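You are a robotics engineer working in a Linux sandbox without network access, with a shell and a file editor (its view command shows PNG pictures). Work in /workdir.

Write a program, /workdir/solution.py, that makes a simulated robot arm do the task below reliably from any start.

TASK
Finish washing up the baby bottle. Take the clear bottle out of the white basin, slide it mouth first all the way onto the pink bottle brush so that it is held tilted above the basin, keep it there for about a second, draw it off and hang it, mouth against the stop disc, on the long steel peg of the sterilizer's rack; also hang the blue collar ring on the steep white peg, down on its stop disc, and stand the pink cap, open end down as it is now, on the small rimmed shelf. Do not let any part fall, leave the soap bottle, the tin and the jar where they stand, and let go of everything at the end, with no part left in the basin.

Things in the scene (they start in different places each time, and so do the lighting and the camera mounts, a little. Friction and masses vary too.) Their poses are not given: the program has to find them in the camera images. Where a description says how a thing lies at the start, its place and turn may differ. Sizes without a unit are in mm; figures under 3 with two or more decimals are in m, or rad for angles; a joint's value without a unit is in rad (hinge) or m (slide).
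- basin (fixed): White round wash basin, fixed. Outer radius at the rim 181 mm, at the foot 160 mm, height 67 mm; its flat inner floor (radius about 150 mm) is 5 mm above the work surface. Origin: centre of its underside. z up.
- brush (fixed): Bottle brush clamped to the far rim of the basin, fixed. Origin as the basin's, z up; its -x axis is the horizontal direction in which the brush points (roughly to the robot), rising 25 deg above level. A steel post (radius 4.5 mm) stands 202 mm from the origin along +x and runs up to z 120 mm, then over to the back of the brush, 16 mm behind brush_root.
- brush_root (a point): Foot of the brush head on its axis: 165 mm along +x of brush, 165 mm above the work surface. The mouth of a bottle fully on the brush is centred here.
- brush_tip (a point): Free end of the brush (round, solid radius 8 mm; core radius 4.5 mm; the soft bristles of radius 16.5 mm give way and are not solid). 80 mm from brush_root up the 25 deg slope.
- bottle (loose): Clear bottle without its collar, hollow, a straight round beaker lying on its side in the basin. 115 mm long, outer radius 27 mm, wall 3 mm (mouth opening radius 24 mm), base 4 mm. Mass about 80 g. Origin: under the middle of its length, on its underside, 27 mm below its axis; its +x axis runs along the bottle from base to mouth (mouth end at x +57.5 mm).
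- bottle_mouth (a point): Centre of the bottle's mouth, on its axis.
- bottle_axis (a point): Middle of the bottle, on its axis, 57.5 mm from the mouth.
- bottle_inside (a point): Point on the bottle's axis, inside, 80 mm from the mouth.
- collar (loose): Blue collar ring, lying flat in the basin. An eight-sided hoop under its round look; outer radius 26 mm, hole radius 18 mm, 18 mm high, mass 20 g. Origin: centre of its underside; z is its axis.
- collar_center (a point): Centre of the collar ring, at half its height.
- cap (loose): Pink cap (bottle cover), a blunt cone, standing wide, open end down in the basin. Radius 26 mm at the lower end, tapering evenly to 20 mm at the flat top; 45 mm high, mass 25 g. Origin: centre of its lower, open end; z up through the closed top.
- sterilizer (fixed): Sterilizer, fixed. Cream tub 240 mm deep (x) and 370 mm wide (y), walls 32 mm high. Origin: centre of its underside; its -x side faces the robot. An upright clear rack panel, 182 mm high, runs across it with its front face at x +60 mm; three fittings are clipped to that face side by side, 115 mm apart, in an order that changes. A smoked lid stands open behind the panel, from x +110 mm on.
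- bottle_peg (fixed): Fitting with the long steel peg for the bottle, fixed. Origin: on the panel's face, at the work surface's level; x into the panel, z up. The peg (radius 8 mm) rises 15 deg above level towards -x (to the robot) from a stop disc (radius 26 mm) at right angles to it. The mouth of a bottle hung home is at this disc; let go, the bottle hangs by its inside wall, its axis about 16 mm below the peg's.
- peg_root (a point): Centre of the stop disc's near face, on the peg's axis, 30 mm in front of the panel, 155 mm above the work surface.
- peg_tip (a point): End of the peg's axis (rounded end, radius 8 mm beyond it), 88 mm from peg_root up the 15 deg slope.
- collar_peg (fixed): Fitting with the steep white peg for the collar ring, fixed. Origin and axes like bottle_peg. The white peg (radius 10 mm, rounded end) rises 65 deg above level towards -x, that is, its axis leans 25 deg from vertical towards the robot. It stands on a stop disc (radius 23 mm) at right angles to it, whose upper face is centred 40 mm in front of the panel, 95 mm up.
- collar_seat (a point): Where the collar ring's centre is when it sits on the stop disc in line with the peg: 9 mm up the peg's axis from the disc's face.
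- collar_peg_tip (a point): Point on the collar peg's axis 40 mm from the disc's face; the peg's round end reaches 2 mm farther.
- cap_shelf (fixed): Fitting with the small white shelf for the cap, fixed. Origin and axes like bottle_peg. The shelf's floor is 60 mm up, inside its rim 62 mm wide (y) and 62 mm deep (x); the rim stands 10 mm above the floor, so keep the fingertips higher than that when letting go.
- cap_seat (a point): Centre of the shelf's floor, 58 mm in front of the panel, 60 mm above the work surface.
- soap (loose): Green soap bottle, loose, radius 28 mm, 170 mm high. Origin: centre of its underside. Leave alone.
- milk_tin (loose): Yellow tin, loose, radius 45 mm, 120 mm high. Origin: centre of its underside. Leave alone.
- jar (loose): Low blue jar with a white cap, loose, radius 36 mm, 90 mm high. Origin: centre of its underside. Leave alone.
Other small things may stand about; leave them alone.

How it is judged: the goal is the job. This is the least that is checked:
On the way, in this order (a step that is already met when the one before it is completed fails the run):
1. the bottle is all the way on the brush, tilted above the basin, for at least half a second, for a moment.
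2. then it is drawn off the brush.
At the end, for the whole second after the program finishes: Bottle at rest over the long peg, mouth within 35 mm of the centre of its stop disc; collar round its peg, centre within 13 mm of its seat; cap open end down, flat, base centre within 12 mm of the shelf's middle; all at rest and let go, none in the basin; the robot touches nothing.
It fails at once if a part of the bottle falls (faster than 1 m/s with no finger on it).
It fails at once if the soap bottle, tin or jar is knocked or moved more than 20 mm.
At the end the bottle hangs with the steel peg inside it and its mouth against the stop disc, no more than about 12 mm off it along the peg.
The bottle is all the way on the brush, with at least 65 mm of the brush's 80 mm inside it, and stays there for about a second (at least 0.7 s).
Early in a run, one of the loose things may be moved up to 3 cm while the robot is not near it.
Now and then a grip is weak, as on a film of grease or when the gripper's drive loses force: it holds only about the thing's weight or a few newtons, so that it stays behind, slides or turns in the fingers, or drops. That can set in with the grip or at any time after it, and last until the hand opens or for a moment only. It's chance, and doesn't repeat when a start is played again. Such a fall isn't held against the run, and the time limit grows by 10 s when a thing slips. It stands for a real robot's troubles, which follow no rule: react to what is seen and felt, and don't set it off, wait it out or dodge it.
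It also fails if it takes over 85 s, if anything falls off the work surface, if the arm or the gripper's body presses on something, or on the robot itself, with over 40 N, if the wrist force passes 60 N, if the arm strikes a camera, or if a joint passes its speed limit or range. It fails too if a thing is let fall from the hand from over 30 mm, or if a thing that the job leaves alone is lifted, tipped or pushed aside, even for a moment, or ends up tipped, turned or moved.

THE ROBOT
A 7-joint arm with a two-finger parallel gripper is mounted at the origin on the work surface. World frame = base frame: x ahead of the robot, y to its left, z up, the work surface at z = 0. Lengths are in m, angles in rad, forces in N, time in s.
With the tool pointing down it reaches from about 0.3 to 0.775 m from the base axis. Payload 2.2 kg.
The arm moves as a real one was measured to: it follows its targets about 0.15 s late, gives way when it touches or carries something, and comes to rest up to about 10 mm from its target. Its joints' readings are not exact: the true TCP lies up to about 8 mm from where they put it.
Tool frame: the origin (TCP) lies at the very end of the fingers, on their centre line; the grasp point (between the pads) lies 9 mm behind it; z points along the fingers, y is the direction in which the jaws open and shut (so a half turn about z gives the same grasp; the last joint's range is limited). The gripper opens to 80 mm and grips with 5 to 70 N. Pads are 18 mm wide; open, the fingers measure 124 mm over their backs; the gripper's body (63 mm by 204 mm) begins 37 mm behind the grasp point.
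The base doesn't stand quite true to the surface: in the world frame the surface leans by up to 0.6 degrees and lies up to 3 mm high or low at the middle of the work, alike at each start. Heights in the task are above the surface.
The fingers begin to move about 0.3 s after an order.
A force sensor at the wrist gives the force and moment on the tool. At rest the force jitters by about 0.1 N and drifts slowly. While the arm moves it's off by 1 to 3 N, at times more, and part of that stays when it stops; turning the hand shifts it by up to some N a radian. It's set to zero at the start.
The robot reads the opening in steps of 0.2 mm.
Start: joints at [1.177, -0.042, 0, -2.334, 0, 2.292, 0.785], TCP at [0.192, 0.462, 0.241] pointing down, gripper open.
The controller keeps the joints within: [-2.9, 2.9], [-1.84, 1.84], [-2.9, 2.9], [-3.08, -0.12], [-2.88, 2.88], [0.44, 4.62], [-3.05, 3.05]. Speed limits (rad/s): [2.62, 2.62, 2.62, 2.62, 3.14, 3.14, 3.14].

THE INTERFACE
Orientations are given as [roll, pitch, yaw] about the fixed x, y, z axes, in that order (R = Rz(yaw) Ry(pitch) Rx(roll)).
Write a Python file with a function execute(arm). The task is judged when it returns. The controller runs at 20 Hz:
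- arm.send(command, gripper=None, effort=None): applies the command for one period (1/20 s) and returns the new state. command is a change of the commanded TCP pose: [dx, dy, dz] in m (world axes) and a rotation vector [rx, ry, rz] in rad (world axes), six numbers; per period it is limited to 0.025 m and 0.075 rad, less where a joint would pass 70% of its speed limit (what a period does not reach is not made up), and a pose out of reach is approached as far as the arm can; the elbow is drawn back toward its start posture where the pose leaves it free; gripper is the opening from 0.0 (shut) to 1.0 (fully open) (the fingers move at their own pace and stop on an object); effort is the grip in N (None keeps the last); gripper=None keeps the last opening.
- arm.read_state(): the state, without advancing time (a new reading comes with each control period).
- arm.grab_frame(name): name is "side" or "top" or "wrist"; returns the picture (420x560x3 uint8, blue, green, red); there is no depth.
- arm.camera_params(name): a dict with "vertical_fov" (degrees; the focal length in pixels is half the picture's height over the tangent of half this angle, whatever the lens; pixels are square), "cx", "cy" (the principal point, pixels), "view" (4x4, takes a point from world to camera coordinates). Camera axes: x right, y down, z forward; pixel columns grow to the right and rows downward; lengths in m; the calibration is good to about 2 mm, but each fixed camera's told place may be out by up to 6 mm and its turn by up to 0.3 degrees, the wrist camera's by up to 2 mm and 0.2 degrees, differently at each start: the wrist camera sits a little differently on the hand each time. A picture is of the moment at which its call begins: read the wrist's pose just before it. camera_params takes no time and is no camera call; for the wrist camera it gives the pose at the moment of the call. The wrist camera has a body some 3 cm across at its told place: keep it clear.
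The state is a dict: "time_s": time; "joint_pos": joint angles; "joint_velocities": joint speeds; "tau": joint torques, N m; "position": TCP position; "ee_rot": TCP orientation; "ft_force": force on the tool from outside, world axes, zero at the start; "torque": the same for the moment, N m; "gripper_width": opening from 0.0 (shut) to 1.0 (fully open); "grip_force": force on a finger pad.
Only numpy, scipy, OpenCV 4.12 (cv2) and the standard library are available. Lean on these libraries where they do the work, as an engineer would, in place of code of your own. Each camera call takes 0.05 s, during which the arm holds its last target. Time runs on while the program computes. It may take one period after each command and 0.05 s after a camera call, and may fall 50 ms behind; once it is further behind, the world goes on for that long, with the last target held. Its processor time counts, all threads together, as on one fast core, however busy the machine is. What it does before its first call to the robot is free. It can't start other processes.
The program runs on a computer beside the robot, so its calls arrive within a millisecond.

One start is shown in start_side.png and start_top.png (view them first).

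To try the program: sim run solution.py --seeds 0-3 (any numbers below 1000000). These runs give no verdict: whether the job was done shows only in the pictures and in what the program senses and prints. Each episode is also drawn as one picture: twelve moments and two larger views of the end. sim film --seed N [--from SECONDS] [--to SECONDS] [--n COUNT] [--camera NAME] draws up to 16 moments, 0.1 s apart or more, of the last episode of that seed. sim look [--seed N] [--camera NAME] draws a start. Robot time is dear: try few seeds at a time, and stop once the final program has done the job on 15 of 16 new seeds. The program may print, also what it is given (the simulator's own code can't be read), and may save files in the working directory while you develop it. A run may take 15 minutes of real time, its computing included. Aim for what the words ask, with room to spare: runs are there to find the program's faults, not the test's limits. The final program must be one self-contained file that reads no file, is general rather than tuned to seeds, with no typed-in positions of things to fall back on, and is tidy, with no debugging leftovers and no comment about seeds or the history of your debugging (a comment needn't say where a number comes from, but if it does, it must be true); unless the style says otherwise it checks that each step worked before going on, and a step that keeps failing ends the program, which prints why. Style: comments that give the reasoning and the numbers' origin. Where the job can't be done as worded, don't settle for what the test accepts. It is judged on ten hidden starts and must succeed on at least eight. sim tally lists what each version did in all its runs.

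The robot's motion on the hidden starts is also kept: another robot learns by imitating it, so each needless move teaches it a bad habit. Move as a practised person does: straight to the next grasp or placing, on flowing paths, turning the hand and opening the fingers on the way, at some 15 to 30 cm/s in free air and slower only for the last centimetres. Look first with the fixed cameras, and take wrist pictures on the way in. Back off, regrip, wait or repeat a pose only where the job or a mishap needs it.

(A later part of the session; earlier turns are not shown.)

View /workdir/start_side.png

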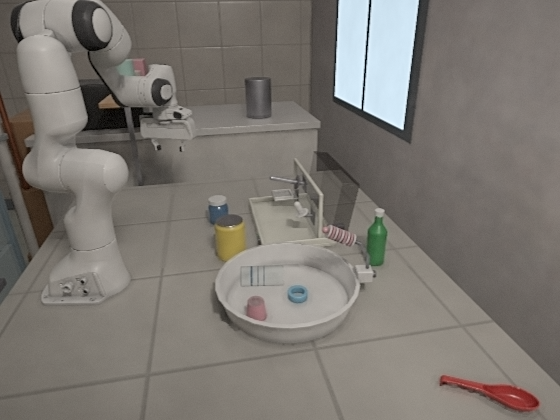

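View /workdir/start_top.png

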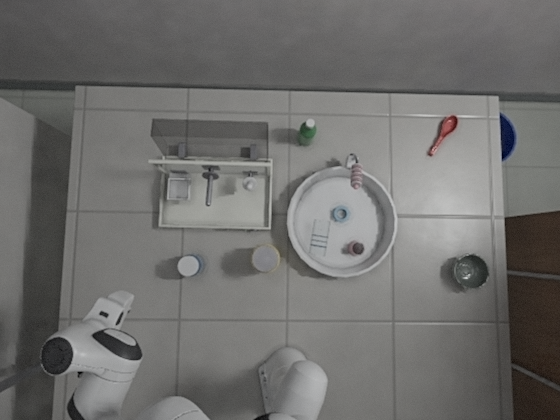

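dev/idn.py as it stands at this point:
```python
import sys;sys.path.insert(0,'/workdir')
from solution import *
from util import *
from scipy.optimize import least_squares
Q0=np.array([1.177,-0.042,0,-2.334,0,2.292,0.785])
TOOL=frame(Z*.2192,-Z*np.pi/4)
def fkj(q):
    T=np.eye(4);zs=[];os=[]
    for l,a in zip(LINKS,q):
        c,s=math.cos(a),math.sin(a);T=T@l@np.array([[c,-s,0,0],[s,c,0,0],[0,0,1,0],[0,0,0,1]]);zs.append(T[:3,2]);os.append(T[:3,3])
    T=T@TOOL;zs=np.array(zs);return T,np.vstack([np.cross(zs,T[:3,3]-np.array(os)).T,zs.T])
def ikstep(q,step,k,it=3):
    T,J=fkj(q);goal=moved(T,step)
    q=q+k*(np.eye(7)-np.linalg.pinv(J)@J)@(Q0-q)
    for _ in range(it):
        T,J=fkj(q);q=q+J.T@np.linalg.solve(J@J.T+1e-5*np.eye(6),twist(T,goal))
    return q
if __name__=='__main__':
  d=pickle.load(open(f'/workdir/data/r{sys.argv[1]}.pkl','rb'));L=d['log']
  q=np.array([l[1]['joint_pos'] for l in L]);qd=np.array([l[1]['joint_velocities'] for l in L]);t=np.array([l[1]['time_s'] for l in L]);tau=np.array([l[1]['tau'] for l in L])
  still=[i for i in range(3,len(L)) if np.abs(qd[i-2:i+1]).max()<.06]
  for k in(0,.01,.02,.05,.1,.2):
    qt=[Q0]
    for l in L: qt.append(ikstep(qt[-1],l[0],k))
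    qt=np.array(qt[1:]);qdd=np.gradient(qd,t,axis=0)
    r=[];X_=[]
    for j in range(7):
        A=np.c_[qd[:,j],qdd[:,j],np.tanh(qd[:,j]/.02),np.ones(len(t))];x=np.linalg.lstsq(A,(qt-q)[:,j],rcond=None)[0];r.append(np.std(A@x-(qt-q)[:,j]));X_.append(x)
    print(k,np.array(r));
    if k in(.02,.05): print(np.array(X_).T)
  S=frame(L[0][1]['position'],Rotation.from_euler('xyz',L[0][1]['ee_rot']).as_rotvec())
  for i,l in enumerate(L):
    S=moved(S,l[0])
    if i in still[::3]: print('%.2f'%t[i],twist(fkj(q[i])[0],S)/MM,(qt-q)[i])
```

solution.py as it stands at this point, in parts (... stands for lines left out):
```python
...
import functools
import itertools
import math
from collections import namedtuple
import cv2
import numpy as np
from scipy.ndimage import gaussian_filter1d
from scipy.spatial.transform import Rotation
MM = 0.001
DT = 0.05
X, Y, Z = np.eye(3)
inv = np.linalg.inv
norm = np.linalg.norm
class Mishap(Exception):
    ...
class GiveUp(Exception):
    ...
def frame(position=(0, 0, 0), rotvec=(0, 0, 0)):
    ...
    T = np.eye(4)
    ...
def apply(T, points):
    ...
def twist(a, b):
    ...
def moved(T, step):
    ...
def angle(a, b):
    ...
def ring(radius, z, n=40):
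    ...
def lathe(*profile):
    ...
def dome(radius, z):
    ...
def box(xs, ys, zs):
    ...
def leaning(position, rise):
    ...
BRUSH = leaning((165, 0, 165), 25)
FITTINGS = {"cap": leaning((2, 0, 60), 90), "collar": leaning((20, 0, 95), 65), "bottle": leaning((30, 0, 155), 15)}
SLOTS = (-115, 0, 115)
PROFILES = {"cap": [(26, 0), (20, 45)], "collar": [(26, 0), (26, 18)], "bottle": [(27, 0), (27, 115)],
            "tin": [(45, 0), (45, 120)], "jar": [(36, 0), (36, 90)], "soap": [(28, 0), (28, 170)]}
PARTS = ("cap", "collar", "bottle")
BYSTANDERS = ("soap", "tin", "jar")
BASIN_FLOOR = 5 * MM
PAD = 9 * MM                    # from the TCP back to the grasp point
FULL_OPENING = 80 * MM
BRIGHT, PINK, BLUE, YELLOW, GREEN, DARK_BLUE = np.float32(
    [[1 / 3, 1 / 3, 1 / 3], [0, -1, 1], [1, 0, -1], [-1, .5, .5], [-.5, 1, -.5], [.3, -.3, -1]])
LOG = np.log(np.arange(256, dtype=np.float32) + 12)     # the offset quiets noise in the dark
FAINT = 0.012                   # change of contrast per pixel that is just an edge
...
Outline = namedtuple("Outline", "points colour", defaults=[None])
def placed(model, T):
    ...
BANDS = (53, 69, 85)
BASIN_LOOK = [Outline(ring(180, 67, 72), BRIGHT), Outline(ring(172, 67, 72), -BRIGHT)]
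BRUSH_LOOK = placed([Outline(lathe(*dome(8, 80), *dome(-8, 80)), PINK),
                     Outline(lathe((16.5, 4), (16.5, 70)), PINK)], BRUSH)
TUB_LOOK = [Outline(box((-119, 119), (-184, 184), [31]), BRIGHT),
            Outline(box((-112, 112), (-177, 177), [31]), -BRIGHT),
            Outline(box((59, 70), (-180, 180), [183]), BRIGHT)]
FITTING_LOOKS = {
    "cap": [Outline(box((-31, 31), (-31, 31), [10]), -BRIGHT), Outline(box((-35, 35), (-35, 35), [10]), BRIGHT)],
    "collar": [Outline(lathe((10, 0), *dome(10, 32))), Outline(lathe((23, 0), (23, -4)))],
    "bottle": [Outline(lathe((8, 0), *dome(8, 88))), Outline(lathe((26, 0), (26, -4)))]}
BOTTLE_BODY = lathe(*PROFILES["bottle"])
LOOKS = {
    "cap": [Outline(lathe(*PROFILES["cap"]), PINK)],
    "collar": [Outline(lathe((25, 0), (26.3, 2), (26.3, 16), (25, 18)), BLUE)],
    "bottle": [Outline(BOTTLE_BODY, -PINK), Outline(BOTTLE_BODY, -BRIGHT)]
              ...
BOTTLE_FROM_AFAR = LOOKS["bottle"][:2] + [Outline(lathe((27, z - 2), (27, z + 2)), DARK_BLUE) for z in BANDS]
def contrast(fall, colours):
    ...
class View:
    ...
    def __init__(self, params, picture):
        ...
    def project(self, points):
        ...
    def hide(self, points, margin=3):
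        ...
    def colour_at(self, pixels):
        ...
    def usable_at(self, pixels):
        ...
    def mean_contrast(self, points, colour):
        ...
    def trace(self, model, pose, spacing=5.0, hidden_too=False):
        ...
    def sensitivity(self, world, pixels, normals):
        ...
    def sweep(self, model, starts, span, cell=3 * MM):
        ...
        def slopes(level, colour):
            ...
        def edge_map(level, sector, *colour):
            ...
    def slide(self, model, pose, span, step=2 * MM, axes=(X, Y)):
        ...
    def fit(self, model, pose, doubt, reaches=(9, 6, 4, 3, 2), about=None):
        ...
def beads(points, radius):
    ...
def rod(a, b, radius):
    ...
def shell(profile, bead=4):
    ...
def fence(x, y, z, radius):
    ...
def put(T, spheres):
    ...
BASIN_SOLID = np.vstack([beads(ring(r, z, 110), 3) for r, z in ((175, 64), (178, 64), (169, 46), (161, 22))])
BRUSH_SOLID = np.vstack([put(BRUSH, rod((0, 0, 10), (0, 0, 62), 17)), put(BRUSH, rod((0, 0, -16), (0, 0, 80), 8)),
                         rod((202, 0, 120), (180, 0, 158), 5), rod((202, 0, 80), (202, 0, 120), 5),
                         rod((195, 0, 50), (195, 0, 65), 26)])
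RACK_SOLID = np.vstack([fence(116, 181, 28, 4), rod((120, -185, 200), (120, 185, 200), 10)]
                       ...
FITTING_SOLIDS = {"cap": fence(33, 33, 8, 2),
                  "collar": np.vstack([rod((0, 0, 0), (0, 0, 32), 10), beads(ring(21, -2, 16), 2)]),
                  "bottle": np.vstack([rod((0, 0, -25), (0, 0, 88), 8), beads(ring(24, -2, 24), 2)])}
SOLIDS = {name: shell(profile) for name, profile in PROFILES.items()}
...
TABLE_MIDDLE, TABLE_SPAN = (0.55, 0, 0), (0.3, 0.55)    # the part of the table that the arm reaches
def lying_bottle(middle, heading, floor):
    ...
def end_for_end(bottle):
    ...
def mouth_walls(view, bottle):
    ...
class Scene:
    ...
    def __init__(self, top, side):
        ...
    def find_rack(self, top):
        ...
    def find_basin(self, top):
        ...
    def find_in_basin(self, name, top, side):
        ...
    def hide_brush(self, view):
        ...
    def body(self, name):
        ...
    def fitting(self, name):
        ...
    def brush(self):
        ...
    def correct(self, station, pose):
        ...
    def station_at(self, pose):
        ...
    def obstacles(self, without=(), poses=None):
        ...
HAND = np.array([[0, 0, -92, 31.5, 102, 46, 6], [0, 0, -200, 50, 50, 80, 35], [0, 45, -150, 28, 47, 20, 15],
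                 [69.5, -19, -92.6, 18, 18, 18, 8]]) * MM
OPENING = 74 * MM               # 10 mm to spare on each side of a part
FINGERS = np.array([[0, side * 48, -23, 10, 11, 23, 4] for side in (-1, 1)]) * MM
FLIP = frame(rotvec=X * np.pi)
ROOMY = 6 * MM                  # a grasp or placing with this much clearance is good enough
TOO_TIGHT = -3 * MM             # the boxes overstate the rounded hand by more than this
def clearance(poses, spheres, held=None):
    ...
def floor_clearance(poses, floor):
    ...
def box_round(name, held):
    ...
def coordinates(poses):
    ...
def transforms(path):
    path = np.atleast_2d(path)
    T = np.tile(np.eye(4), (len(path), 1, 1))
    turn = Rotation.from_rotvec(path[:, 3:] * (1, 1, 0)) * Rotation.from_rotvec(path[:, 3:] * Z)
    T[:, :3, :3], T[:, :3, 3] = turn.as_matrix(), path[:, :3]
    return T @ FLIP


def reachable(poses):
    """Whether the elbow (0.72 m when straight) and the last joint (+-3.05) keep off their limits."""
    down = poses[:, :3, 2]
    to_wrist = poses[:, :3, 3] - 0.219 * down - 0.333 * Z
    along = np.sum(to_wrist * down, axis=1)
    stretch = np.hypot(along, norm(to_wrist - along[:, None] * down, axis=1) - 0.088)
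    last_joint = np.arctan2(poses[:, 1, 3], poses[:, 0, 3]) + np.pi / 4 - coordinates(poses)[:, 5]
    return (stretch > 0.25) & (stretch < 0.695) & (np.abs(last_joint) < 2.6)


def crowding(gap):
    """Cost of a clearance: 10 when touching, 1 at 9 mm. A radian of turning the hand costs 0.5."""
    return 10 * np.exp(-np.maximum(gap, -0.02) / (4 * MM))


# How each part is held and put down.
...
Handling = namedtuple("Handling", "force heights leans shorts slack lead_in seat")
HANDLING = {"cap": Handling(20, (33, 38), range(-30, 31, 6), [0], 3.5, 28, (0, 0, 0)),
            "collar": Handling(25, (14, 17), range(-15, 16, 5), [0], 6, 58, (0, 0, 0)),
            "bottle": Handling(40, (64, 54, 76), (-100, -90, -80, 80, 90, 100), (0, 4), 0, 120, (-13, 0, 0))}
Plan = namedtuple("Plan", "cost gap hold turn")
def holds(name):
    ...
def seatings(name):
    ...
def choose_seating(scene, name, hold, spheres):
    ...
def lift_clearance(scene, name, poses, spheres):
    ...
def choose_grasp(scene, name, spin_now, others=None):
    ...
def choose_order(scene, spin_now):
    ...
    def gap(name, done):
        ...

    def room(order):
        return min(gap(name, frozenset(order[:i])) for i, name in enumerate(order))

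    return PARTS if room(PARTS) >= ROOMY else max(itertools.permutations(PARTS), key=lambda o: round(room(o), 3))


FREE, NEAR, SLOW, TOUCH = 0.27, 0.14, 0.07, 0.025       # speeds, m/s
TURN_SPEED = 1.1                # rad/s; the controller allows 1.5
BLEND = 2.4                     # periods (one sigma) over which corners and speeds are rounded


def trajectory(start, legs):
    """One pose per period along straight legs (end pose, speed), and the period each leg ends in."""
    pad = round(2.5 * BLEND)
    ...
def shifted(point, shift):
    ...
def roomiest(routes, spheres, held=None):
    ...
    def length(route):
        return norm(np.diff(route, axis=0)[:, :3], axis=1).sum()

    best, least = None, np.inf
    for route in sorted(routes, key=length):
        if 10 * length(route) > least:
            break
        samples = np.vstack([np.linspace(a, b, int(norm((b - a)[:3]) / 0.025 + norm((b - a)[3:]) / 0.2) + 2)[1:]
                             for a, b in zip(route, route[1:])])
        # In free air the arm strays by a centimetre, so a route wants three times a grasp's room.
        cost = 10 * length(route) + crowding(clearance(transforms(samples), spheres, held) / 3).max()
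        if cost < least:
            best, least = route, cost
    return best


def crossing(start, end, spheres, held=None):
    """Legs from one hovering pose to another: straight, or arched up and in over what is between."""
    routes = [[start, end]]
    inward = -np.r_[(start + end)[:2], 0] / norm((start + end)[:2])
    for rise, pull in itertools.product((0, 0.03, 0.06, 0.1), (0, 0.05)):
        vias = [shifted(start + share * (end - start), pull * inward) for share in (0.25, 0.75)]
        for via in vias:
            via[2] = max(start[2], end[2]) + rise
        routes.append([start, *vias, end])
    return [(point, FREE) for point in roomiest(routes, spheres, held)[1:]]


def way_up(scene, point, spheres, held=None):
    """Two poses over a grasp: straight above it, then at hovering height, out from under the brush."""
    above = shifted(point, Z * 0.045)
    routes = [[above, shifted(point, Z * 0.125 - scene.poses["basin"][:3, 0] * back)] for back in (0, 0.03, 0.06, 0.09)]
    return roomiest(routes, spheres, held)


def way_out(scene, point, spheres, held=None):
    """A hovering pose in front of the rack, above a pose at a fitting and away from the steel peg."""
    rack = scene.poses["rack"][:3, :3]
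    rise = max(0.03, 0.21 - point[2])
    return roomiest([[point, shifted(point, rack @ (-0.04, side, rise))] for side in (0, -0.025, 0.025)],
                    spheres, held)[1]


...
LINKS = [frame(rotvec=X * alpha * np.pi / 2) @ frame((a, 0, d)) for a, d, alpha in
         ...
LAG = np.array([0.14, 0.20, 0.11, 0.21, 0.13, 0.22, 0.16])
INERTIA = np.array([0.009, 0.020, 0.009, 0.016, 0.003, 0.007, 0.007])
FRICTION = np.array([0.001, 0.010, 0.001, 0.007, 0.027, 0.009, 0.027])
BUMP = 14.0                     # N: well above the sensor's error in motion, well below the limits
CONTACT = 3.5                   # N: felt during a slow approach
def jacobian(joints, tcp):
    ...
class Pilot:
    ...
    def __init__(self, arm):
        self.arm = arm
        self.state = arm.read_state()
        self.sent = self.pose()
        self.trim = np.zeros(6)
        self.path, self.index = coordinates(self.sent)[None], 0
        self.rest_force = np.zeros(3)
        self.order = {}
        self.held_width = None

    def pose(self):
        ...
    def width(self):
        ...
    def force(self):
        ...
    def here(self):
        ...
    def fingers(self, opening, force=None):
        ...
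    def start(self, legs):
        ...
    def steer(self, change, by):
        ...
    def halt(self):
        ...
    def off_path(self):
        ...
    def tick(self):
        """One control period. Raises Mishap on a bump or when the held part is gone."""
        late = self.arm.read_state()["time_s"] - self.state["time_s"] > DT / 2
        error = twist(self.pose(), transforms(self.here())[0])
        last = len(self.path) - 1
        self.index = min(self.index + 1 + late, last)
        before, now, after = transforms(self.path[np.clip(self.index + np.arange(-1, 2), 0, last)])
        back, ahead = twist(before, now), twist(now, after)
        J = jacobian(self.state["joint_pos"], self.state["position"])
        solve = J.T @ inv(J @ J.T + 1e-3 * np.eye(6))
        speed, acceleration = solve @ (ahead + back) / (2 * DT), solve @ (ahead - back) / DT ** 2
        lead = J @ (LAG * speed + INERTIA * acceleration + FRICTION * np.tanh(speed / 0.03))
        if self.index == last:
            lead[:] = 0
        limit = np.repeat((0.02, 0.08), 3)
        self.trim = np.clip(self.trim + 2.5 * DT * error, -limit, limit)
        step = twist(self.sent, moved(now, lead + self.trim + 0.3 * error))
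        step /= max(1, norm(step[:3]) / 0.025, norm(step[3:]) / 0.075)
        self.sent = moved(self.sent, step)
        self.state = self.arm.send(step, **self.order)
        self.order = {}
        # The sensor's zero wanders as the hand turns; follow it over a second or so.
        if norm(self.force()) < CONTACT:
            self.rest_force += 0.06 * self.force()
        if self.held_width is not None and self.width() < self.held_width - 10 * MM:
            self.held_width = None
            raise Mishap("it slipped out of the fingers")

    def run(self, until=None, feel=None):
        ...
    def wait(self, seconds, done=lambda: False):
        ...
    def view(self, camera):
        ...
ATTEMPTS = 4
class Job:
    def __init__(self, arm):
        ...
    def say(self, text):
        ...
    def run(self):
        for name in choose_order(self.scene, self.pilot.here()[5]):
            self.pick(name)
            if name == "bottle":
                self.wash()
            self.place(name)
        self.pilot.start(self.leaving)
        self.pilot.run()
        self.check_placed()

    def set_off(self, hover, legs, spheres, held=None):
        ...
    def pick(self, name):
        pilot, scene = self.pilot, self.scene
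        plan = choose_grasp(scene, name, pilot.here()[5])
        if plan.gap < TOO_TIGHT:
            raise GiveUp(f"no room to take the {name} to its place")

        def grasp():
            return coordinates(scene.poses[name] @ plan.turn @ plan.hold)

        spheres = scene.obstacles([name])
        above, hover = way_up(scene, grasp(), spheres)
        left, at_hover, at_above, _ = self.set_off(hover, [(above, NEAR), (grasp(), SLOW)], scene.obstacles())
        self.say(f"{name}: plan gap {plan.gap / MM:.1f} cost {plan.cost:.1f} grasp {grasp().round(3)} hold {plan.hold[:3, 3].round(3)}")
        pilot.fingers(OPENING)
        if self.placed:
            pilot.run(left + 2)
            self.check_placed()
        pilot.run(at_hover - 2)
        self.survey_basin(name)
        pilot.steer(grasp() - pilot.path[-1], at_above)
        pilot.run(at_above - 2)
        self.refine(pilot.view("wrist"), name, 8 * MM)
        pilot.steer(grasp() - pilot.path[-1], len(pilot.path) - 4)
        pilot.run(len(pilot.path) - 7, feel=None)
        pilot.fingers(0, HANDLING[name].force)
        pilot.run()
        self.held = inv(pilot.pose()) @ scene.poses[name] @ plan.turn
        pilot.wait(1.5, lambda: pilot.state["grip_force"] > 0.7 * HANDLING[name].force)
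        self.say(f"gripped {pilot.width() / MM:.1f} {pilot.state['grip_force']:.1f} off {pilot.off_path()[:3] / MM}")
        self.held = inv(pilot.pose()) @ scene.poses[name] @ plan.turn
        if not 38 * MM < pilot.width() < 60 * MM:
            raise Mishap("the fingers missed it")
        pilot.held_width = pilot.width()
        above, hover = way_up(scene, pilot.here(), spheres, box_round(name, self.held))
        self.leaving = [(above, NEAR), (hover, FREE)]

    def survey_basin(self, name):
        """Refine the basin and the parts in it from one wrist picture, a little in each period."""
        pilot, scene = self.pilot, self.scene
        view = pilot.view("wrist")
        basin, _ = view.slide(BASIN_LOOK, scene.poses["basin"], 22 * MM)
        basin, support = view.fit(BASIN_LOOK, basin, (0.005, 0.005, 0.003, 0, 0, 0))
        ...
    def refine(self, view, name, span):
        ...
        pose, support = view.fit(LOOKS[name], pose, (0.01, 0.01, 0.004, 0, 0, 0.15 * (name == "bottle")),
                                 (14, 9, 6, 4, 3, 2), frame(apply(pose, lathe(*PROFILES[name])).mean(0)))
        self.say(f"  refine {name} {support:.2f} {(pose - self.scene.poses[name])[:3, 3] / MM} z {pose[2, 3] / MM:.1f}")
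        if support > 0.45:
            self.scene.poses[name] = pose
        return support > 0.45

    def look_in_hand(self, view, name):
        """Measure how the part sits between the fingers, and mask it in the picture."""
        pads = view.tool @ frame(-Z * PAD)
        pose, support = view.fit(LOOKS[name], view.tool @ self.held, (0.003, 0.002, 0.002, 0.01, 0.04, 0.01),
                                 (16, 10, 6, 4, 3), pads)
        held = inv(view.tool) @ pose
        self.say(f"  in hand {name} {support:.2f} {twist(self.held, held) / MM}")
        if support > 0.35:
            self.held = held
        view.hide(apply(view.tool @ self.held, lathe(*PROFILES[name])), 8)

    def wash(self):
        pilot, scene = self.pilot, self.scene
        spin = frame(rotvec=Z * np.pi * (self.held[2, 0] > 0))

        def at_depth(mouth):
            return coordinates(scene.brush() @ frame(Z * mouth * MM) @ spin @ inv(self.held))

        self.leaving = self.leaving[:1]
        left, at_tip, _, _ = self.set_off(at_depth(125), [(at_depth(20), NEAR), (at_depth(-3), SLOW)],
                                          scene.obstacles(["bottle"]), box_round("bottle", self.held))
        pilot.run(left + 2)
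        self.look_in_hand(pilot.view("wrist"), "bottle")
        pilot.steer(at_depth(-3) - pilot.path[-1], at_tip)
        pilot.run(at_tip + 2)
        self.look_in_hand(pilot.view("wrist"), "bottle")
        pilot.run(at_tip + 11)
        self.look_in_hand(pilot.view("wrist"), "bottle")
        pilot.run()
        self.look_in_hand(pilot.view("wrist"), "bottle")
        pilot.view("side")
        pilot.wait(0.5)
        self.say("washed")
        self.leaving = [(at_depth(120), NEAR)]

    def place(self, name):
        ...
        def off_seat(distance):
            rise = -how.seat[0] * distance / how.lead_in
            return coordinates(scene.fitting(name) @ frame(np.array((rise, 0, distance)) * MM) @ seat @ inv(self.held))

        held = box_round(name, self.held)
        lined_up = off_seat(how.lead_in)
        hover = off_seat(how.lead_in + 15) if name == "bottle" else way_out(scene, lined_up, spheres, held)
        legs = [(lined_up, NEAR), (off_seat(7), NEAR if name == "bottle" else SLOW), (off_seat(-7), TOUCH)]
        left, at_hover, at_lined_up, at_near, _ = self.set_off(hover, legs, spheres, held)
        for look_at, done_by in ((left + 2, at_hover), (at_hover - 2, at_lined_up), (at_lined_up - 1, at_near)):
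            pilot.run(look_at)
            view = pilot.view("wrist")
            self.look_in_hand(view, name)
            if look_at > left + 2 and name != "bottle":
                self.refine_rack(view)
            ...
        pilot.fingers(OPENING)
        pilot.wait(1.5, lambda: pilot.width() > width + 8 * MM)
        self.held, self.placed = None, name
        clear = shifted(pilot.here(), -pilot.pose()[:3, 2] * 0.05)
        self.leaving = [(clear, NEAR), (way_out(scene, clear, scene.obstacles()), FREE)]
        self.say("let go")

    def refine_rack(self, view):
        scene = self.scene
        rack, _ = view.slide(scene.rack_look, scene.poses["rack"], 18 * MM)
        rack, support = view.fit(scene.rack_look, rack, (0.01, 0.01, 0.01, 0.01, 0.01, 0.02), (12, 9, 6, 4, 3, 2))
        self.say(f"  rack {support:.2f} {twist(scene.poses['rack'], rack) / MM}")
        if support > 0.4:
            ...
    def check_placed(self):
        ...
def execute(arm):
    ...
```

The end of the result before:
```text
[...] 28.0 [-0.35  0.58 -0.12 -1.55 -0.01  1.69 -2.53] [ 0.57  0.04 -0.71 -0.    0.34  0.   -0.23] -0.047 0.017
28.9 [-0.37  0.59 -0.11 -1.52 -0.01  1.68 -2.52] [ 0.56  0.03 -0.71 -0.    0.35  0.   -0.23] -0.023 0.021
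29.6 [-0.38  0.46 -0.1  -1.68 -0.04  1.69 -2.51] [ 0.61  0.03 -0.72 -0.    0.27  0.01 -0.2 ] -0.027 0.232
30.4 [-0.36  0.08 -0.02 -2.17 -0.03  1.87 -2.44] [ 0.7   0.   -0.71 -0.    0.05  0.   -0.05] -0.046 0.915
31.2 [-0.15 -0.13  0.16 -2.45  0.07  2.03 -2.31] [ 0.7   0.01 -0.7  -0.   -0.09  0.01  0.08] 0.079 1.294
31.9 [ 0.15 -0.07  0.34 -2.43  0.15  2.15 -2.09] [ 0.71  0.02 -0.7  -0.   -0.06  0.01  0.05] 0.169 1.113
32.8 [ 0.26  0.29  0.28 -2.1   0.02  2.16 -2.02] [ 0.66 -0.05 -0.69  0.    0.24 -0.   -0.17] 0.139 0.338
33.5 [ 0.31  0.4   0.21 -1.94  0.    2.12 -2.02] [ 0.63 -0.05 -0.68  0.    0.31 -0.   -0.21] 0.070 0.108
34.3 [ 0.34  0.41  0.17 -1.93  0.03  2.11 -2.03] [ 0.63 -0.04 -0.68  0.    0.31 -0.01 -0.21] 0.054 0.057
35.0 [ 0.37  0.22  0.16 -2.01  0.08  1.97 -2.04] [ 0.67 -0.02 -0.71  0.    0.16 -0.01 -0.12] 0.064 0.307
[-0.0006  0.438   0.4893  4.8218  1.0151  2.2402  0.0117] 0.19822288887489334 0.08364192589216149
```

```bash
cd /workdir; cat > dev/a.py <<'E'
from idn import *
d=pickle.load(open(f'/workdir/data/r0.pkl','rb'));L=d['log']
q=np.array([l[1]['joint_pos'] for l in L]);qd=np.array([l[1]['joint_velocities'] for l in L]);t=np.array([l[1]['time_s'] for l in L])
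qdd=np.gradient(qd,t,axis=0)
qt=q+LAG*qd+INERTIA*qdd+FRICTION*np.tanh(qd/.02)
qs=gaussian_filter1d(qt,2,axis=0);dq=np.gradient(qs,axis=0)
A=[];B=[];C=[];b=[];p=np.eye(7)[0]-np.eye(7)[2]
for i in range(len(L)):
    J=fkj(qs[i])[1];n=np.linalg.svd(J)[2][-1]
    A.append(n*(Q0-qs[i]));b.append(n@dq[i]);B.append(n*dq[i])
A=np.array(A);b=np.array(b);B=np.array(B)
def f(M,l):
    x=np.linalg.lstsq(M,b,rcond=None)[0];print(l,x,np.std(b),np.std(M@x-b))
f(A,'all');f(A[:,1:6].sum(1)[:,None],'2-6');f(A[:,[2]],'3');f(A[:,[2,4]],'35');f(A[:,1:5].sum(1)[:,None],'2-5');f(np.c_[A,B[:,[1,3,4,5,6]]],'w')
e=A[:,1:6].sum(1)
for lo in np.arange(0,1.6,.2):
    m=(abs(e)>lo)&(abs(e)<lo+.2)
    if m.any(): print(lo,m.sum(),np.mean(b[m]*np.sign(e[m])),np.std(b[m]*np.sign(e[m])))
E
python3 dev/a.py
```

```text
all [-0.0011  0.0246  0.0195  0.2353  0.0544  0.1282  0.0009] 0.009700448718433344 0.004488799461020517
2-6 [0.0247] 0.009700448718433344 0.0049004859034483565
3 [0.0269] 0.009700448718433344 0.007608288647997335
35 [0.0228 0.024 ] 0.009700448718433344 0.004872254910987482
2-5 [0.0225] 0.009700448718433344 0.0047620179257972
w [-0.0009  0.0367  0.0191  0.1948  0.0459  0.0954  0.0015  0.4025  2.1097  0.1114  0.0188 -0.0155] 0.009700448718433344 0.004113701644751644
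0.0 309 0.003460793854189031 0.003923129833574016
0.2 181 0.008600738598954473 0.005246419326493519
0.4 122 0.011506078138933697 0.005398848299091128
0.6000000000000001 40 0.014506213013260638 0.007683939536028247
0.8 12 0.02057532901902089 0.006867936940886173
```

```bash
cd /workdir; sed -i 's/@(Q0-q)$/@((Q0-q)*np.array([0,1,1,1,1,1,0]))/' dev/idn.py; sed -i 's/for k in(0,.01,.02,.05,.1,.2)/for k in(.02,.025,.03,.035,.04,.05)/; s/if k in(.02,.05)/if k in(.025,.03)/' dev/idn.py; python3 dev/idn.py 0
```

```text
0.02 [0.5263 0.317  0.5102 0.0438 0.3682 0.1275 0.233 ]
0.025 [0.5224 0.3183 0.507  0.0454 0.3832 0.1289 0.2468]
[[ 0.3786  0.2553  0.4303  0.2038  0.1521  0.0273  0.2717]
 [ 0.0111  0.063  -0.0117  0.0205  0.0373  0.0197  0.0248]
 [-0.2251 -0.0327 -0.2788  0.0105  0.0169  0.0775 -0.0243]
 [-0.3224 -0.1289  0.3202 -0.0334  0.1316  0.0303 -0.0737]]
0.03 [0.5219 0.319  0.5067 0.0469 0.3955 0.1296 0.2585]
[[ 0.3758  0.2593  0.4115  0.2044  0.1446  0.0294  0.2636]
 [ 0.0099  0.0632 -0.0132  0.0212  0.042   0.0199  0.0274]
 [-0.216  -0.0332 -0.2673  0.0105  0.0216  0.0776 -0.0189]
 [-0.335  -0.1289  0.3339 -0.0341  0.1298  0.0297 -0.0725]]
0.035 [0.5231 0.3198 0.5081 0.0482 0.4072 0.1301 0.2697]
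0.04 [0.1555 0.0331 0.1543 0.0316 0.1908 0.043  0.1486]
0.05 [0.1811 0.0356 0.1836 0.0348 0.2187 0.043  0.1717]
5.44 [  5.1854  -3.6377  -4.828   -2.4765 -16.9648 -21.1661] [ 0.0436 -0.0098 -0.0102  0.0125  0.1758  0.0332 -0.1322]
5.59 [  6.6264  -2.6542  -3.1954  -5.8337 -21.5372 -14.8066] [ 0.0415 -0.0086 -0.0055  0.0116  0.1715  0.0353 -0.1336]
5.74 [  6.8153  -2.9276  -1.7713  -9.2504 -25.513   -9.6942] [ 0.0357 -0.0073 -0.0007  0.0099  0.1673  0.0369 -0.1372]
5.89 [  5.1372  -4.0369   0.2931 -12.655  -24.3193  -5.6191] [ 0.0285  0.0003  0.003   0.0056  0.1641  0.0323 -0.1396]
28.34 [ -7.4147  -0.611    8.3357   4.9075  16.5702 -12.359 ] [-0.0675 -0.0187  0.079  -0.0032 -0.0393 -0.0325  0.0313]
28.59 [ -8.4757  -0.7331   7.0284   1.6188  18.9654 -12.2715] [-0.0637 -0.0194  0.0746 -0.0083 -0.0408 -0.029   0.0323]
28.74 [ -8.7807  -1.2694   6.5861  -1.5202  18.9634 -11.4924] [-0.0622 -0.0201  0.0727 -0.0108 -0.0428 -0.0259  0.0326]
28.89 [-8.8707 -1.5176  6.2225 -4.7674 18.8791 -9.126 ] [-0.0594 -0.0207  0.0702 -0.0131 -0.0448 -0.0228  0.032 ]
29.04 [-9.0158 -1.8988  5.9145 -8.0798 18.7495 -6.7532] [-0.0564 -0.0214  0.0671 -0.0153 -0.0468 -0.0198  0.0311]
29.19 [-15.277   -0.318   13.4791 -13.4965   8.5619  -6.5774] [-0.0545 -0.0594  0.063  -0.057  -0.0472 -0.0047  0.0296]
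33.99 [-9.6668  3.4986  4.1471 11.0355 18.2585  5.4146] [ 0.0738 -0.0203 -0.0704 -0.0111  0.056  -0.0184 -0.0342]
34.14 [-7.4609  3.4767 10.4774 16.176  13.7179  9.6557] [ 0.0704 -0.0284 -0.0689 -0.006   0.0567 -0.0261 -0.0408]
```

```bash
cd /workdir; python3 - <<'E'
s=open('solution.py').read()
a=s.index('def crossing');b=s.index('def way_up')
s=s[:a]+'''def crossing(start, end, spheres, held=None):
    """Legs from one hovering pose to another: an arc round the base, arched over what is between.

    A chord would pass close to the base, where the upper arm stands upright and the shoulder's
    joints swing wildly for small moves.
    """
    share = np.linspace(0, 1, 7)
    arc = start + np.outer(share, end - start)
    radius = np.interp(share, (0, 1), (norm(start[:2]), norm(end[:2])))
    bearing = np.interp(share, (0, 1), (math.atan2(start[1], start[0]), math.atan2(end[1], end[0])))
    arch = np.minimum(1, 1.5 * np.sin(np.pi * share))
    routes = []
    for rise, inward in itertools.product((0, 0.025, 0.05, 0.08, 0.12), (0, 0.04)):
        route = arc.copy()
        route[:, :2] = (radius - inward * arch)[:, None] * np.c_[np.cos(bearing), np.sin(bearing)]
        route[:, 2] += rise * arch
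        routes.append(route)
    return [(point, FREE) for point in roomiest(routes, spheres, held)[1:]]


'''+s[b:]
s=s.replace('''        speed, acceleration = solve @ (ahead + back) / (2 * DT), solve @ (ahead - back) / DT ** 2
        lead = J @ (LAG * speed + INERTIA * acceleration + FRICTION * np.tanh(speed / 0.03))
        if self.index == last:
            lead[:] = 0
''','''        speed, acceleration = solve @ (ahead + back) / (2 * DT), solve @ (ahead - back) / DT ** 2
        speed += (np.eye(7) - solve @ J) @ (ELBOW_PULL * (self.posture - self.state["joint_pos"]))
        self.play = np.clip(self.play + PG * speed * DT, -FRICTION, FRICTION)
        lead = J @ (LAG * speed + INERTIA * acceleration + self.play)
''').replace('2.5 * DT * error','KI * DT * error').replace('0.3 * error','KP * error')
s=s.replace('BUMP = 14','ELBOW_PULL = 0.5 * np.array([0, 1, 1, 1, 1, 1, 0])\nKI, KP, PG = 1.8, 0.2, 2\nBUMP = 14')
s=s.replace("        self.trim = np.zeros(6)\n","        self.trim, self.play = np.zeros(6), np.zeros(7)\n        self.posture = self.state[\"joint_pos\"]\n")
open('solution.py','w').write(s)
E
cat > dev/fake.py <<'E'
# offline stand-in for the arm (no contact, no vision) to test routes and tracking
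from idn import *
import solution as S_,io,contextlib
VL=np.array([2.62]*4+[3.14]*3)
class Fake:
    def __init__(s,d,P=None):
        s.d=d;s.q=Q0.copy();s.qt=Q0.copy();s.v=np.zeros(7);s.t=0;s.w=1;s.g=1;s.log=[];s.job=None;s.clip=0;s.qp=s.qt
        s.P=P or dict(lag=LAG-.025,m=INERTIA*.6,c=FRICTION,k=.025)
    def read_state(s):
        T=fkj(s.q)[0]
        return dict(time_s=s.t,joint_pos=s.q.copy(),joint_velocities=s.v.copy(),position=T[:3,3],ee_rot=Rotation.from_matrix(T[:3,:3]).as_euler('xyz'),ft_force=np.zeros(3),gripper_width=s.w,grip_force=40*(s.w<.63))
    def adv(s):
        P=s.P;h=.005
        for i in range(10):
            tg=s.qp+(s.qt-s.qp)*(i+1)/10
            v=(s.v*P['m']+h*(tg-s.q))/(P['m']+h*P['lag']);f=h*P['c']/(P['m']+h*P['lag'])
            s.v=np.sign(v)*np.maximum(abs(v)-f,0);s.q=s.q+h*s.v
        s.qp=s.qt;s.t+=.05;s.w=float(np.clip(max(s.g,.62),s.w-.06,s.w+.06))
    def send(s,c,gripper=None,effort=None):
        if gripper is not None:s.g=gripper
        dq=ikstep(s.qt,np.array(c),s.P['k'])-s.qt;r=np.max(abs(dq)/(.7*VL*.05));s.clip=max(s.clip,r)
        s.qt=s.qt+dq/max(1,r);s.adv();st=s.read_state();p=s.job.pilot
        s.log.append((s.t,s.q.copy(),twist(transforms(p.here())[0],fkj(s.q)[0]),len(p.path)-p.index,norm((p.path[-1]-p.here())[:3]),fkj(s.q)[0],s.job.held is not None))
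        return st
    def camera_params(s,n): return s.d['side' if n=='side' else 'top'][0]
    def grab_frame(s,n): s.adv();return s.d['side' if n=='side' else 'top'][1][0]
def stub():
    J=S_.Job
    for n in ('survey_basin','refine','look_in_hand','refine_rack','check_placed'): setattr(J,n,lambda *a,**k:True)
def run(k,P=None):
    a=Fake(load(k),P);j=S_.Job(a);a.job=j
    with contextlib.redirect_stdout(io.StringIO()): j.run()
    return a,j
def stats(k):
    a,j=run(k);q=np.array([l[1] for l in a.log]);e=np.array([norm(l[2][:3]) for l in a.log]);near=np.array([l[4]<.025 for l in a.log])
    return k,a.t,abs(q[:,2]).max(),q[:,1].min(),q[:,3].min(),abs(q[:,6]).max(),a.clip,e.max()/MM,np.sqrt(np.mean(e[near]**2))/MM,e[near].max()/MM
if __name__=='__main__':
    stub()
    from multiprocessing import Pool
    r=np.array(Pool(4).map(stats,range(28)));print('seed T q3 q2min q4min q7 clip emax near_rms near_max');print(r.round(2));print(r.mean(0))
E
time OPENBLAS_NUM_THREADS=1 python3 dev/fake.py
```

```text
seed T q3 q2min q4min q7 clip emax near_rms near_max
[[ 0.   34.1   1.21 -0.32 -2.84  2.51  1.05 16.69  1.93  4.71]
 [ 1.   33.75  2.33 -0.3  -2.78  2.34 10.91 76.14 32.55 72.88]
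 [ 2.   33.3   0.69 -0.19 -2.75  2.48  0.91 10.36  1.91  4.75]
 [ 3.   33.75  0.72 -0.22 -2.6   2.2   1.38 10.37  1.89  4.82]
 [ 4.   33.    0.56 -0.14 -2.73  2.52  1.06 12.19  1.81  4.66]
 [ 5.   31.9   0.53 -0.2  -2.69  2.5   0.9  10.23  1.92  4.81]
 [ 6.   34.25  0.62 -0.29 -2.7   2.44  0.92  9.82  1.78  4.79]
 [ 7.   35.15  0.9  -0.25 -2.69  2.11  0.95 10.02  1.78  4.85]
 [ 8.   35.75  0.91 -0.33 -2.59  2.3   1.13 10.84  1.71  4.64]
 [ 9.   33.7   0.91 -0.25 -2.73  2.48  0.76 10.98  1.76  4.7 ]
 [10.   33.4   0.61 -0.15 -2.66  2.52  1.08 10.9   1.79  4.72]
 [11.   31.9   0.69 -0.21 -2.65  3.04  1.24 10.    1.85  4.75]
 [12.   31.95  0.61 -0.29 -2.83  2.71  1.36 13.54  1.75  5.09]
 [13.   34.4   0.5  -0.12 -2.62  2.68  0.78 15.72  2.03  5.2 ]
 [14.   36.4   0.74 -0.18 -2.62  2.49  0.7   9.57  2.23  5.18]
 [15.   32.95  0.76 -0.22 -2.66  1.93  1.07 10.44  1.8   5.15]
 [16.   36.7   1.05 -0.25 -2.61  2.62  1.48 31.91  9.41 13.28]
 [17.   31.9   0.91 -0.26 -2.76  2.02  1.99 32.12  2.01  4.81]
 [18.   33.1   0.73 -0.22 -2.71  2.54  0.96 11.01  1.67  5.11]
 [19.   33.25  2.52 -0.39 -2.81  2.7   5.82 75.12 41.57 62.86]
 [20.   34.45  0.78 -0.29 -2.82  2.47  2.02 18.75  1.75  4.68]
 [21.   35.4   2.36 -0.64 -2.69  2.31  1.98 20.96  2.04  4.7 ]
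 [22.   37.05  0.74 -0.24 -2.61  2.36  0.78  9.22  1.82  4.75]
 [23.   35.7   0.77 -0.2  -2.68  2.43  1.35 11.88  1.86  4.81]
 [24.   34.8   0.53 -0.16 -2.69  2.65  2.92 21.65  2.06  4.51]
 [25.   33.55  0.65 -0.16 -2.7   2.03  0.83 11.52  1.83  4.82]
 [26.   32.05  0.79 -0.25 -2.7   2.04  1.27 15.27  2.88  7.57]
 [27.   34.8   0.7  -0.2  -2.69  2.17  0.89 11.91  1.85  4.94]]
[13.5    34.0143  0.9222 -0.2469 -2.7004  2.4146  1.7313 18.5412  4.6866  9.7335]

real	0m29.391s
user	1m36.825s
sys	0m2.868s
```

```bash
cd /workdir; cat > dev/a.py <<'E'
from fake import *
stub()
for k in (1,19,21,17,24,16):
    a,j=run(k);q=np.array([l[1] for l in a.log]);v=abs(np.diff(q,axis=0)).max(1)/.05
    i=int(np.argmax(v>1.55)) if v.max()>1.55 else v.argmax()
    print('seed',k)
    for l in a.log[max(0,i-35):i+20:5]:
        c=coordinates(l[5]);az=math.atan2(c[1],c[0]);t=frame(rotvec=-Z*az)[:3,:3]@l[5][:3,2]
        print('  %.1f'%l[0],l[1].round(2),'r %.2f az %.2f z %.2f fwd %.2f side %.2f'%(norm(c[:2]),az,c[2],t[0],t[1]),l[6])
E
python3 dev/a.py
```

```text
seed 1
  4.9 [ 0.07  0.27 -0.31 -2.34  0.23  2.28 -2.24] r 0.45 az -0.21 z 0.10 fwd -0.29 side 0.10 True
  5.2 [ 0.08  0.12 -0.3  -2.37  0.16  2.19 -2.09] r 0.44 az -0.19 z 0.15 fwd -0.28 side 0.10 True
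  5.5 [ 0.1   0.03 -0.26 -2.45  0.15  2.25 -1.78] r 0.43 az -0.12 z 0.16 fwd -0.22 side 0.12 True
  5.7 [ 0.12 -0.03 -0.2  -2.51  0.17  2.34 -1.46] r 0.43 az -0.04 z 0.17 fwd -0.13 side 0.14 True
  6.0 [ 0.14 -0.07 -0.14 -2.55  0.2   2.42 -1.14] r 0.44 az 0.04 z 0.18 fwd -0.05 side 0.14 True
  6.2 [ 0.16 -0.09 -0.07 -2.57  0.22  2.5  -0.81] r 0.45 az 0.12 z 0.18 fwd 0.03 side 0.13 True
  6.5 [ 0.18 -0.1   0.   -2.6   0.22  2.58 -0.46] r 0.46 az 0.21 z 0.19 fwd 0.10 side 0.11 True
  6.7 [ 0.2  -0.11  0.08 -2.6   0.22  2.67 -0.09] r 0.47 az 0.29 z 0.20 fwd 0.18 side 0.09 True
  7.0 [ 0.21 -0.08  0.16 -2.58  0.12  2.74  0.33] r 0.49 az 0.37 z 0.20 fwd 0.24 side 0.04 True
  7.3 [ 0.25  0.01  0.2  -2.52 -0.02  2.82  0.78] r 0.52 az 0.44 z 0.20 fwd 0.29 side -0.01 True
  7.5 [ 0.29  0.11  0.17 -2.47 -0.12  2.88  0.91] r 0.54 az 0.47 z 0.17 fwd 0.30 side -0.02 True
seed 19
  15.6 [-0.33  0.04 -0.18 -2.53  0.04  2.59 -2.32] r 0.47 az -0.51 z 0.15 fwd 0.02 side 0.02 True
  15.8 [-0.32 -0.09 -0.11 -2.61  0.04  2.58 -1.96] r 0.45 az -0.42 z 0.18 fwd 0.07 side 0.03 True
  16.1 [-0.3  -0.18 -0.02 -2.66  0.06  2.6  -1.61] r 0.44 az -0.32 z 0.20 fwd 0.12 side 0.03 True
  16.3 [-0.29 -0.25  0.07 -2.71  0.11  2.63 -1.27] r 0.43 az -0.21 z 0.21 fwd 0.17 side 0.03 True
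  16.6 [-0.28 -0.3   0.18 -2.74  0.15  2.67 -0.93] r 0.43 az -0.11 z 0.22 fwd 0.22 side 0.02 True
  16.8 [-0.26 -0.35  0.29 -2.78  0.21  2.71 -0.59] r 0.43 az -0.01 z 0.23 fwd 0.27 side -0.00 True
  17.1 [-0.25 -0.38  0.41 -2.8   0.26  2.75 -0.24] r 0.43 az 0.10 z 0.23 fwd 0.31 side -0.03 True
  17.3 [-0.26 -0.39  0.55 -2.81  0.29  2.82  0.14] r 0.43 az 0.20 z 0.23 fwd 0.35 side -0.08 True
  17.6 [-0.34 -0.35  0.75 -2.81  0.29  2.91  0.54] r 0.44 az 0.30 z 0.22 fwd 0.37 side -0.12 True
  17.9 [-0.59 -0.26  1.04 -2.77  0.14  3.02  0.88] r 0.46 az 0.35 z 0.20 fwd 0.39 side -0.15 True
  18.1 [-0.99 -0.17  1.38 -2.73 -0.08  3.09  1.05] r 0.48 az 0.34 z 0.17 fwd 0.39 side -0.14 True
seed 21
  4.9 [-0.13  0.4  -0.43 -2.4   0.6   2.44 -2.13] r 0.43 az -0.55 z 0.04 fwd -0.22 side 0.21 True
  5.2 [-0.15  0.34 -0.42 -2.42  0.54  2.42 -2.08] r 0.43 az -0.54 z 0.05 fwd -0.22 side 0.21 True
  5.4 [-0.17  0.22 -0.42 -2.44  0.42  2.35 -1.98] r 0.43 az -0.54 z 0.10 fwd -0.22 side 0.22 True
  5.7 [-0.17  0.02 -0.41 -2.47  0.28  2.24 -1.77] r 0.42 az -0.50 z 0.16 fwd -0.20 side 0.22 True
  6.0 [-0.17 -0.15 -0.31 -2.53  0.23  2.22 -1.44] r 0.41 az -0.39 z 0.21 fwd -0.13 side 0.23 True
  6.2 [-0.16 -0.26 -0.18 -2.58  0.22  2.25 -1.09] r 0.41 az -0.26 z 0.24 fwd -0.04 side 0.22 True
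  6.5 [-0.13 -0.32 -0.04 -2.62  0.26  2.33 -0.72] r 0.42 az -0.11 z 0.25 fwd 0.07 side 0.20 True
  6.7 [-0.1  -0.35  0.1  -2.64  0.29  2.42 -0.34] r 0.43 az 0.04 z 0.26 fwd 0.16 side 0.15 True
  7.0 [-0.08 -0.36  0.26 -2.65  0.3   2.51  0.06] r 0.44 az 0.19 z 0.27 fwd 0.23 side 0.08 True
  7.2 [-0.09 -0.35  0.44 -2.65  0.27  2.6   0.47] r 0.46 az 0.33 z 0.26 fwd 0.27 side -0.00 True
  7.5 [-0.14 -0.26  0.64 -2.62  0.11  2.7   0.92] r 0.48 az 0.46 z 0.24 fwd 0.29 side -0.10 True
seed 17
  4.5 [-0.02  0.37 -0.43 -2.47  0.74  2.5  -2.02] r 0.42 az -0.43 z 0.03 fwd -0.16 side 0.26 False
  4.8 [-0.05  0.35 -0.41 -2.47  0.7   2.5  -1.99] r 0.42 az -0.43 z 0.04 fwd -0.16 side 0.26 True
  5.0 [-0.06  0.26 -0.41 -2.5   0.6   2.46 -1.9 ] r 0.42 az -0.43 z 0.07 fwd -0.16 side 0.26 True
  5.3 [-0.08  0.07 -0.42 -2.53  0.42  2.36 -1.74] r 0.42 az -0.42 z 0.13 fwd -0.16 side 0.27 True
  5.6 [-0.07 -0.07 -0.34 -2.6   0.35  2.38 -1.44] r 0.41 az -0.33 z 0.16 fwd -0.10 side 0.27 True
  5.8 [-0.03 -0.13 -0.22 -2.66  0.4   2.51 -1.08] r 0.42 az -0.18 z 0.17 fwd 0.03 side 0.26 True
  6.1 [ 0.03 -0.15 -0.1  -2.67  0.45  2.63 -0.74] r 0.44 az -0.04 z 0.18 fwd 0.15 side 0.22 True
  6.3 [ 0.07 -0.14  0.03 -2.67  0.46  2.74 -0.36] r 0.46 az 0.10 z 0.19 fwd 0.24 side 0.17 True
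  6.6 [ 0.1  -0.08  0.14 -2.62  0.35  2.84  0.06] r 0.49 az 0.22 z 0.20 fwd 0.31 side 0.10 True
  6.9 [ 0.15  0.02  0.18 -2.53  0.13  2.91  0.51] r 0.53 az 0.32 z 0.20 fwd 0.36 side 0.04 True
  7.1 [ 0.21  0.13  0.15 -2.47  0.03  2.98  0.65] r 0.55 az 0.36 z 0.17 fwd 0.36 side 0.02 True
seed 24
  15.8 [-0.13  0.63 -0.11 -2.09  0.22  2.81 -2.65] r 0.59 az -0.26 z 0.01 fwd 0.09 side 0.01 True
  16.1 [-0.13  0.61 -0.11 -2.1   0.2   2.79 -2.64] r 0.59 az -0.26 z 0.02 fwd 0.09 side 0.01 True
  16.3 [-0.13  0.51 -0.12 -2.13  0.17  2.72 -2.62] r 0.59 az -0.26 z 0.06 fwd 0.09 side 0.01 True
  16.6 [-0.11  0.36 -0.13 -2.18  0.13  2.63 -2.57] r 0.58 az -0.24 z 0.12 fwd 0.09 side 0.02 True
  16.9 [-0.06  0.22 -0.1  -2.35  0.12  2.71 -2.52] r 0.55 az -0.17 z 0.14 fwd 0.15 side 0.03 True
  17.1 [-0.02  0.11 -0.04 -2.5   0.13  2.84 -2.45] r 0.52 az -0.06 z 0.16 fwd 0.24 side 0.04 True
  17.4 [ 0.04  0.01  0.03 -2.61  0.14  2.97 -2.34] r 0.50 az 0.06 z 0.18 fwd 0.34 side 0.03 True
  17.6 [ 0.   -0.04  0.17 -2.69 -0.11  3.09 -2.06] r 0.50 az 0.19 z 0.19 fwd 0.43 side -0.02 True
  17.9 [-0.2  -0.02  0.38 -2.65 -0.55  3.15 -1.6 ] r 0.51 az 0.27 z 0.20 fwd 0.49 side -0.05 True
  18.2 [-0.06  0.1   0.19 -2.52 -1.02  3.15 -1.19] r 0.53 az 0.27 z 0.18 fwd 0.50 side -0.05 True
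  18.5 [ 0.13  0.25  0.01 -2.37 -1.37  3.15 -0.82] r 0.55 az 0.30 z 0.15 fwd 0.50 side -0.07 True
seed 16
  16.3 [-0.27  0.44 -0.19 -2.41  0.4   2.67 -2.13] r 0.45 az -0.48 z 0.01 fwd -0.14 side 0.09 False
  16.6 [-0.28  0.44 -0.18 -2.41  0.4   2.67 -2.13] r 0.45 az -0.48 z 0.01 fwd -0.14 side 0.10 False
  16.8 [-0.29  0.44 -0.18 -2.41  0.38  2.67 -2.12] r 0.45 az -0.48 z 0.01 fwd -0.14 side 0.09 True
  17.1 [-0.28  0.37 -0.19 -2.43  0.33  2.62 -2.08] r 0.45 az -0.48 z 0.04 fwd -0.14 side 0.09 True
  17.3 [-0.28  0.24 -0.21 -2.45  0.25  2.52 -2.01] r 0.45 az -0.48 z 0.08 fwd -0.14 side 0.10 True
  17.6 [-0.26  0.04 -0.19 -2.49  0.16  2.41 -1.79] r 0.44 az -0.43 z 0.15 fwd -0.12 side 0.10 True
  17.9 [-0.24 -0.1  -0.12 -2.55  0.14  2.4  -1.46] r 0.44 az -0.32 z 0.19 fwd -0.03 side 0.11 True
  18.1 [-0.21 -0.19 -0.01 -2.58  0.14  2.46 -1.09] r 0.45 az -0.20 z 0.22 fwd 0.07 side 0.09 True
  18.4 [-0.18 -0.23  0.11 -2.61  0.14  2.54 -0.69] r 0.46 az -0.06 z 0.24 fwd 0.17 side 0.05 True
  18.6 [-0.18 -0.24  0.27 -2.61  0.12  2.64 -0.26] r 0.47 az 0.08 z 0.25 fwd 0.26 side -0.00 True
  18.9 [-0.22 -0.25  0.45 -2.61  0.02  2.72  0.22] r 0.49 az 0.20 z 0.26 fwd 0.32 side -0.09 True
```

```bash
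cd /workdir; python3 - <<'E'
s=open('solution.py').read()
a=s.index('def reachable');b=s.index('def crowding')
s=s[:a]+'''def arm_shape(poses):
    """Distance from shoulder to wrist, and the upper arm's forward lean, with the elbow up."""
    down = poses[:, :3, 2]
    wrist = poses[:, :3, 3] - 0.219 * down - 0.333 * Z
    outward = wrist - np.sum(wrist * down, axis=1)[:, None] * down
    wrist -= 0.088 * outward / norm(outward, axis=1)[:, None]
    stretch = norm(wrist, axis=1)
    # The elbow is 0.327 from the shoulder, 0.255 rad ahead of the upper arm, and 0.393 from the wrist.
    opening = np.arccos(np.clip((0.327 ** 2 + stretch ** 2 - 0.393 ** 2) / (2 * 0.327 * stretch), -1, 1))
    return stretch, np.arccos(wrist[:, 2] / stretch) - opening - 0.255


def reachable(poses):
    """Whether the elbow (0.72 m when straight) and the last joint (+-3.05) keep off their limits."""
    stretch, _ = arm_shape(poses)
    last_joint = np.arctan2(poses[:, 1, 3], poses[:, 0, 3]) + np.pi / 4 - coordinates(poses)[:, 5]
    return (stretch > 0.25) & (stretch < 0.695) & (np.abs(last_joint) < 2.5)


'''+s[b:]
s=s.replace('''        cost = 10 * length(route) + crowding(clearance(transforms(samples), spheres, held) / 3).max()
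''','''        poses = transforms(samples)
        cost = (10 * length(route) + crowding(clearance(poses, spheres, held) / 3).max()
                + LB * np.maximum(-arm_shape(poses)[1], 0).mean())
''')
s=s.replace('(0, 0.025, 0.05, 0.08, 0.12), (0, 0.04))','(0, 0.025, 0.05, 0.09), (0, 0.04, 0.08, -0.04))').replace('rise, inward in','rise, bulge in').replace('radius - inward * arch','radius + bulge * arch')
s=s.replace('rack @ (-0.04, side, rise))] for side in (0, -0.025, 0.025)],','rack @ (back, side, rise))] for side in (0, -0.025, 0.025) for back in (0, -0.02, -0.04)],')
s=s.replace('FREE, NEAR,','LB = 15\nFREE, NEAR,').replace('np.repeat((0.02, 0.08), 3)','np.repeat((0.08, 0.4), 3)')
s=s.replace('rise = max(0.03, 0.21 - point[2])','rise = max(0.03, 0.19 - point[2])')
open('solution.py','w').write(s)
E
time OPENBLAS_NUM_THREADS=1 python3 dev/fake.py
```

```text
seed T q3 q2min q4min q7 clip emax near_rms near_max
[[ 0.   33.65  1.01 -0.19 -2.74  2.23  0.86 10.31  2.02  6.02]
 [ 1.   33.15  0.78 -0.07 -2.71  2.31  3.85 42.66  3.61 13.65]
 [ 2.   33.35  0.63 -0.08 -2.7   2.47  0.91  8.95  1.94  3.81]
 [ 3.   33.5   0.52 -0.1  -2.57  2.16  1.38  8.69  1.87  4.08]
 [ 4.   32.6   0.43 -0.05 -2.68  2.46  1.07 13.58  2.02  4.87]
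 [ 5.   33.7   0.52 -0.23 -2.7   2.01  1.02  8.78  1.68  4.49]
 [ 6.   34.2   0.5  -0.14 -2.53  2.39  0.85  9.27  1.85  3.91]
 [ 7.   34.9   0.58 -0.05 -2.64  2.05  0.95  9.65  1.76  3.72]
 [ 8.   35.45  0.58 -0.17 -2.54  2.19  0.95 10.26  1.78  4.29]
 [ 9.   33.05  0.66 -0.15 -2.66  2.38  0.88  9.98  1.75  3.78]
 [10.   32.4   0.49 -0.05 -2.68  2.22  1.04 10.73  1.95  5.58]
 [11.   33.35  0.37 -0.06 -2.59  2.69  1.47 10.59  1.76  3.95]
 [12.   31.4   0.6  -0.17 -2.71  2.69  1.37 12.66  1.64  4.65]
 [13.   33.8   0.44 -0.08 -2.54  2.63  0.79 17.02  2.01  5.23]
 [14.   36.2   0.6  -0.06 -2.55  2.45  0.62 11.36  2.3   5.2 ]
 [15.   32.55  0.6  -0.09 -2.59  1.91  1.06 10.68  1.86  4.15]
 [16.   36.5   0.61 -0.14 -2.48  2.57  1.04 10.77  1.95  4.05]
 [17.   31.85  0.83 -0.06 -2.64  1.96  3.2  13.1   2.67 10.78]
 [18.   33.05  0.5  -0.2  -2.58  2.52  0.92 10.9   1.73  4.38]
 [19.   34.1   0.64 -0.24 -2.65  2.57  2.08 16.86  1.99  4.48]
 [20.   33.95  0.59 -0.12 -2.68  2.56  1.28 19.39  1.65  3.8 ]
 [21.   35.25  0.94 -0.24 -2.69  2.73  1.11 11.69  2.    4.29]
 [22.   36.9   0.5  -0.12 -2.48  2.28  0.76  8.79  1.83  3.91]
 [23.   35.35  0.46 -0.05 -2.63  2.42  1.31 11.45  1.82  3.74]
 [24.   34.2   0.72 -0.13 -2.68  2.63  1.22 15.11  2.14  4.26]
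 [25.   33.35  0.55 -0.1  -2.61  2.02  0.81 10.66  1.82  5.07]
 [26.   32.15  0.92 -0.1  -2.64  1.96  1.27 19.69  2.25  5.3 ]
 [27.   34.4   0.38 -0.05 -2.59  2.14  0.88 11.83  1.96  6.61]]
[13.5    33.8679  0.6061 -0.1169 -2.6242  2.343   1.2486 13.0505  1.9865  5.0725]

real	0m30.398s
user	1m41.728s
sys	0m3.036s
```

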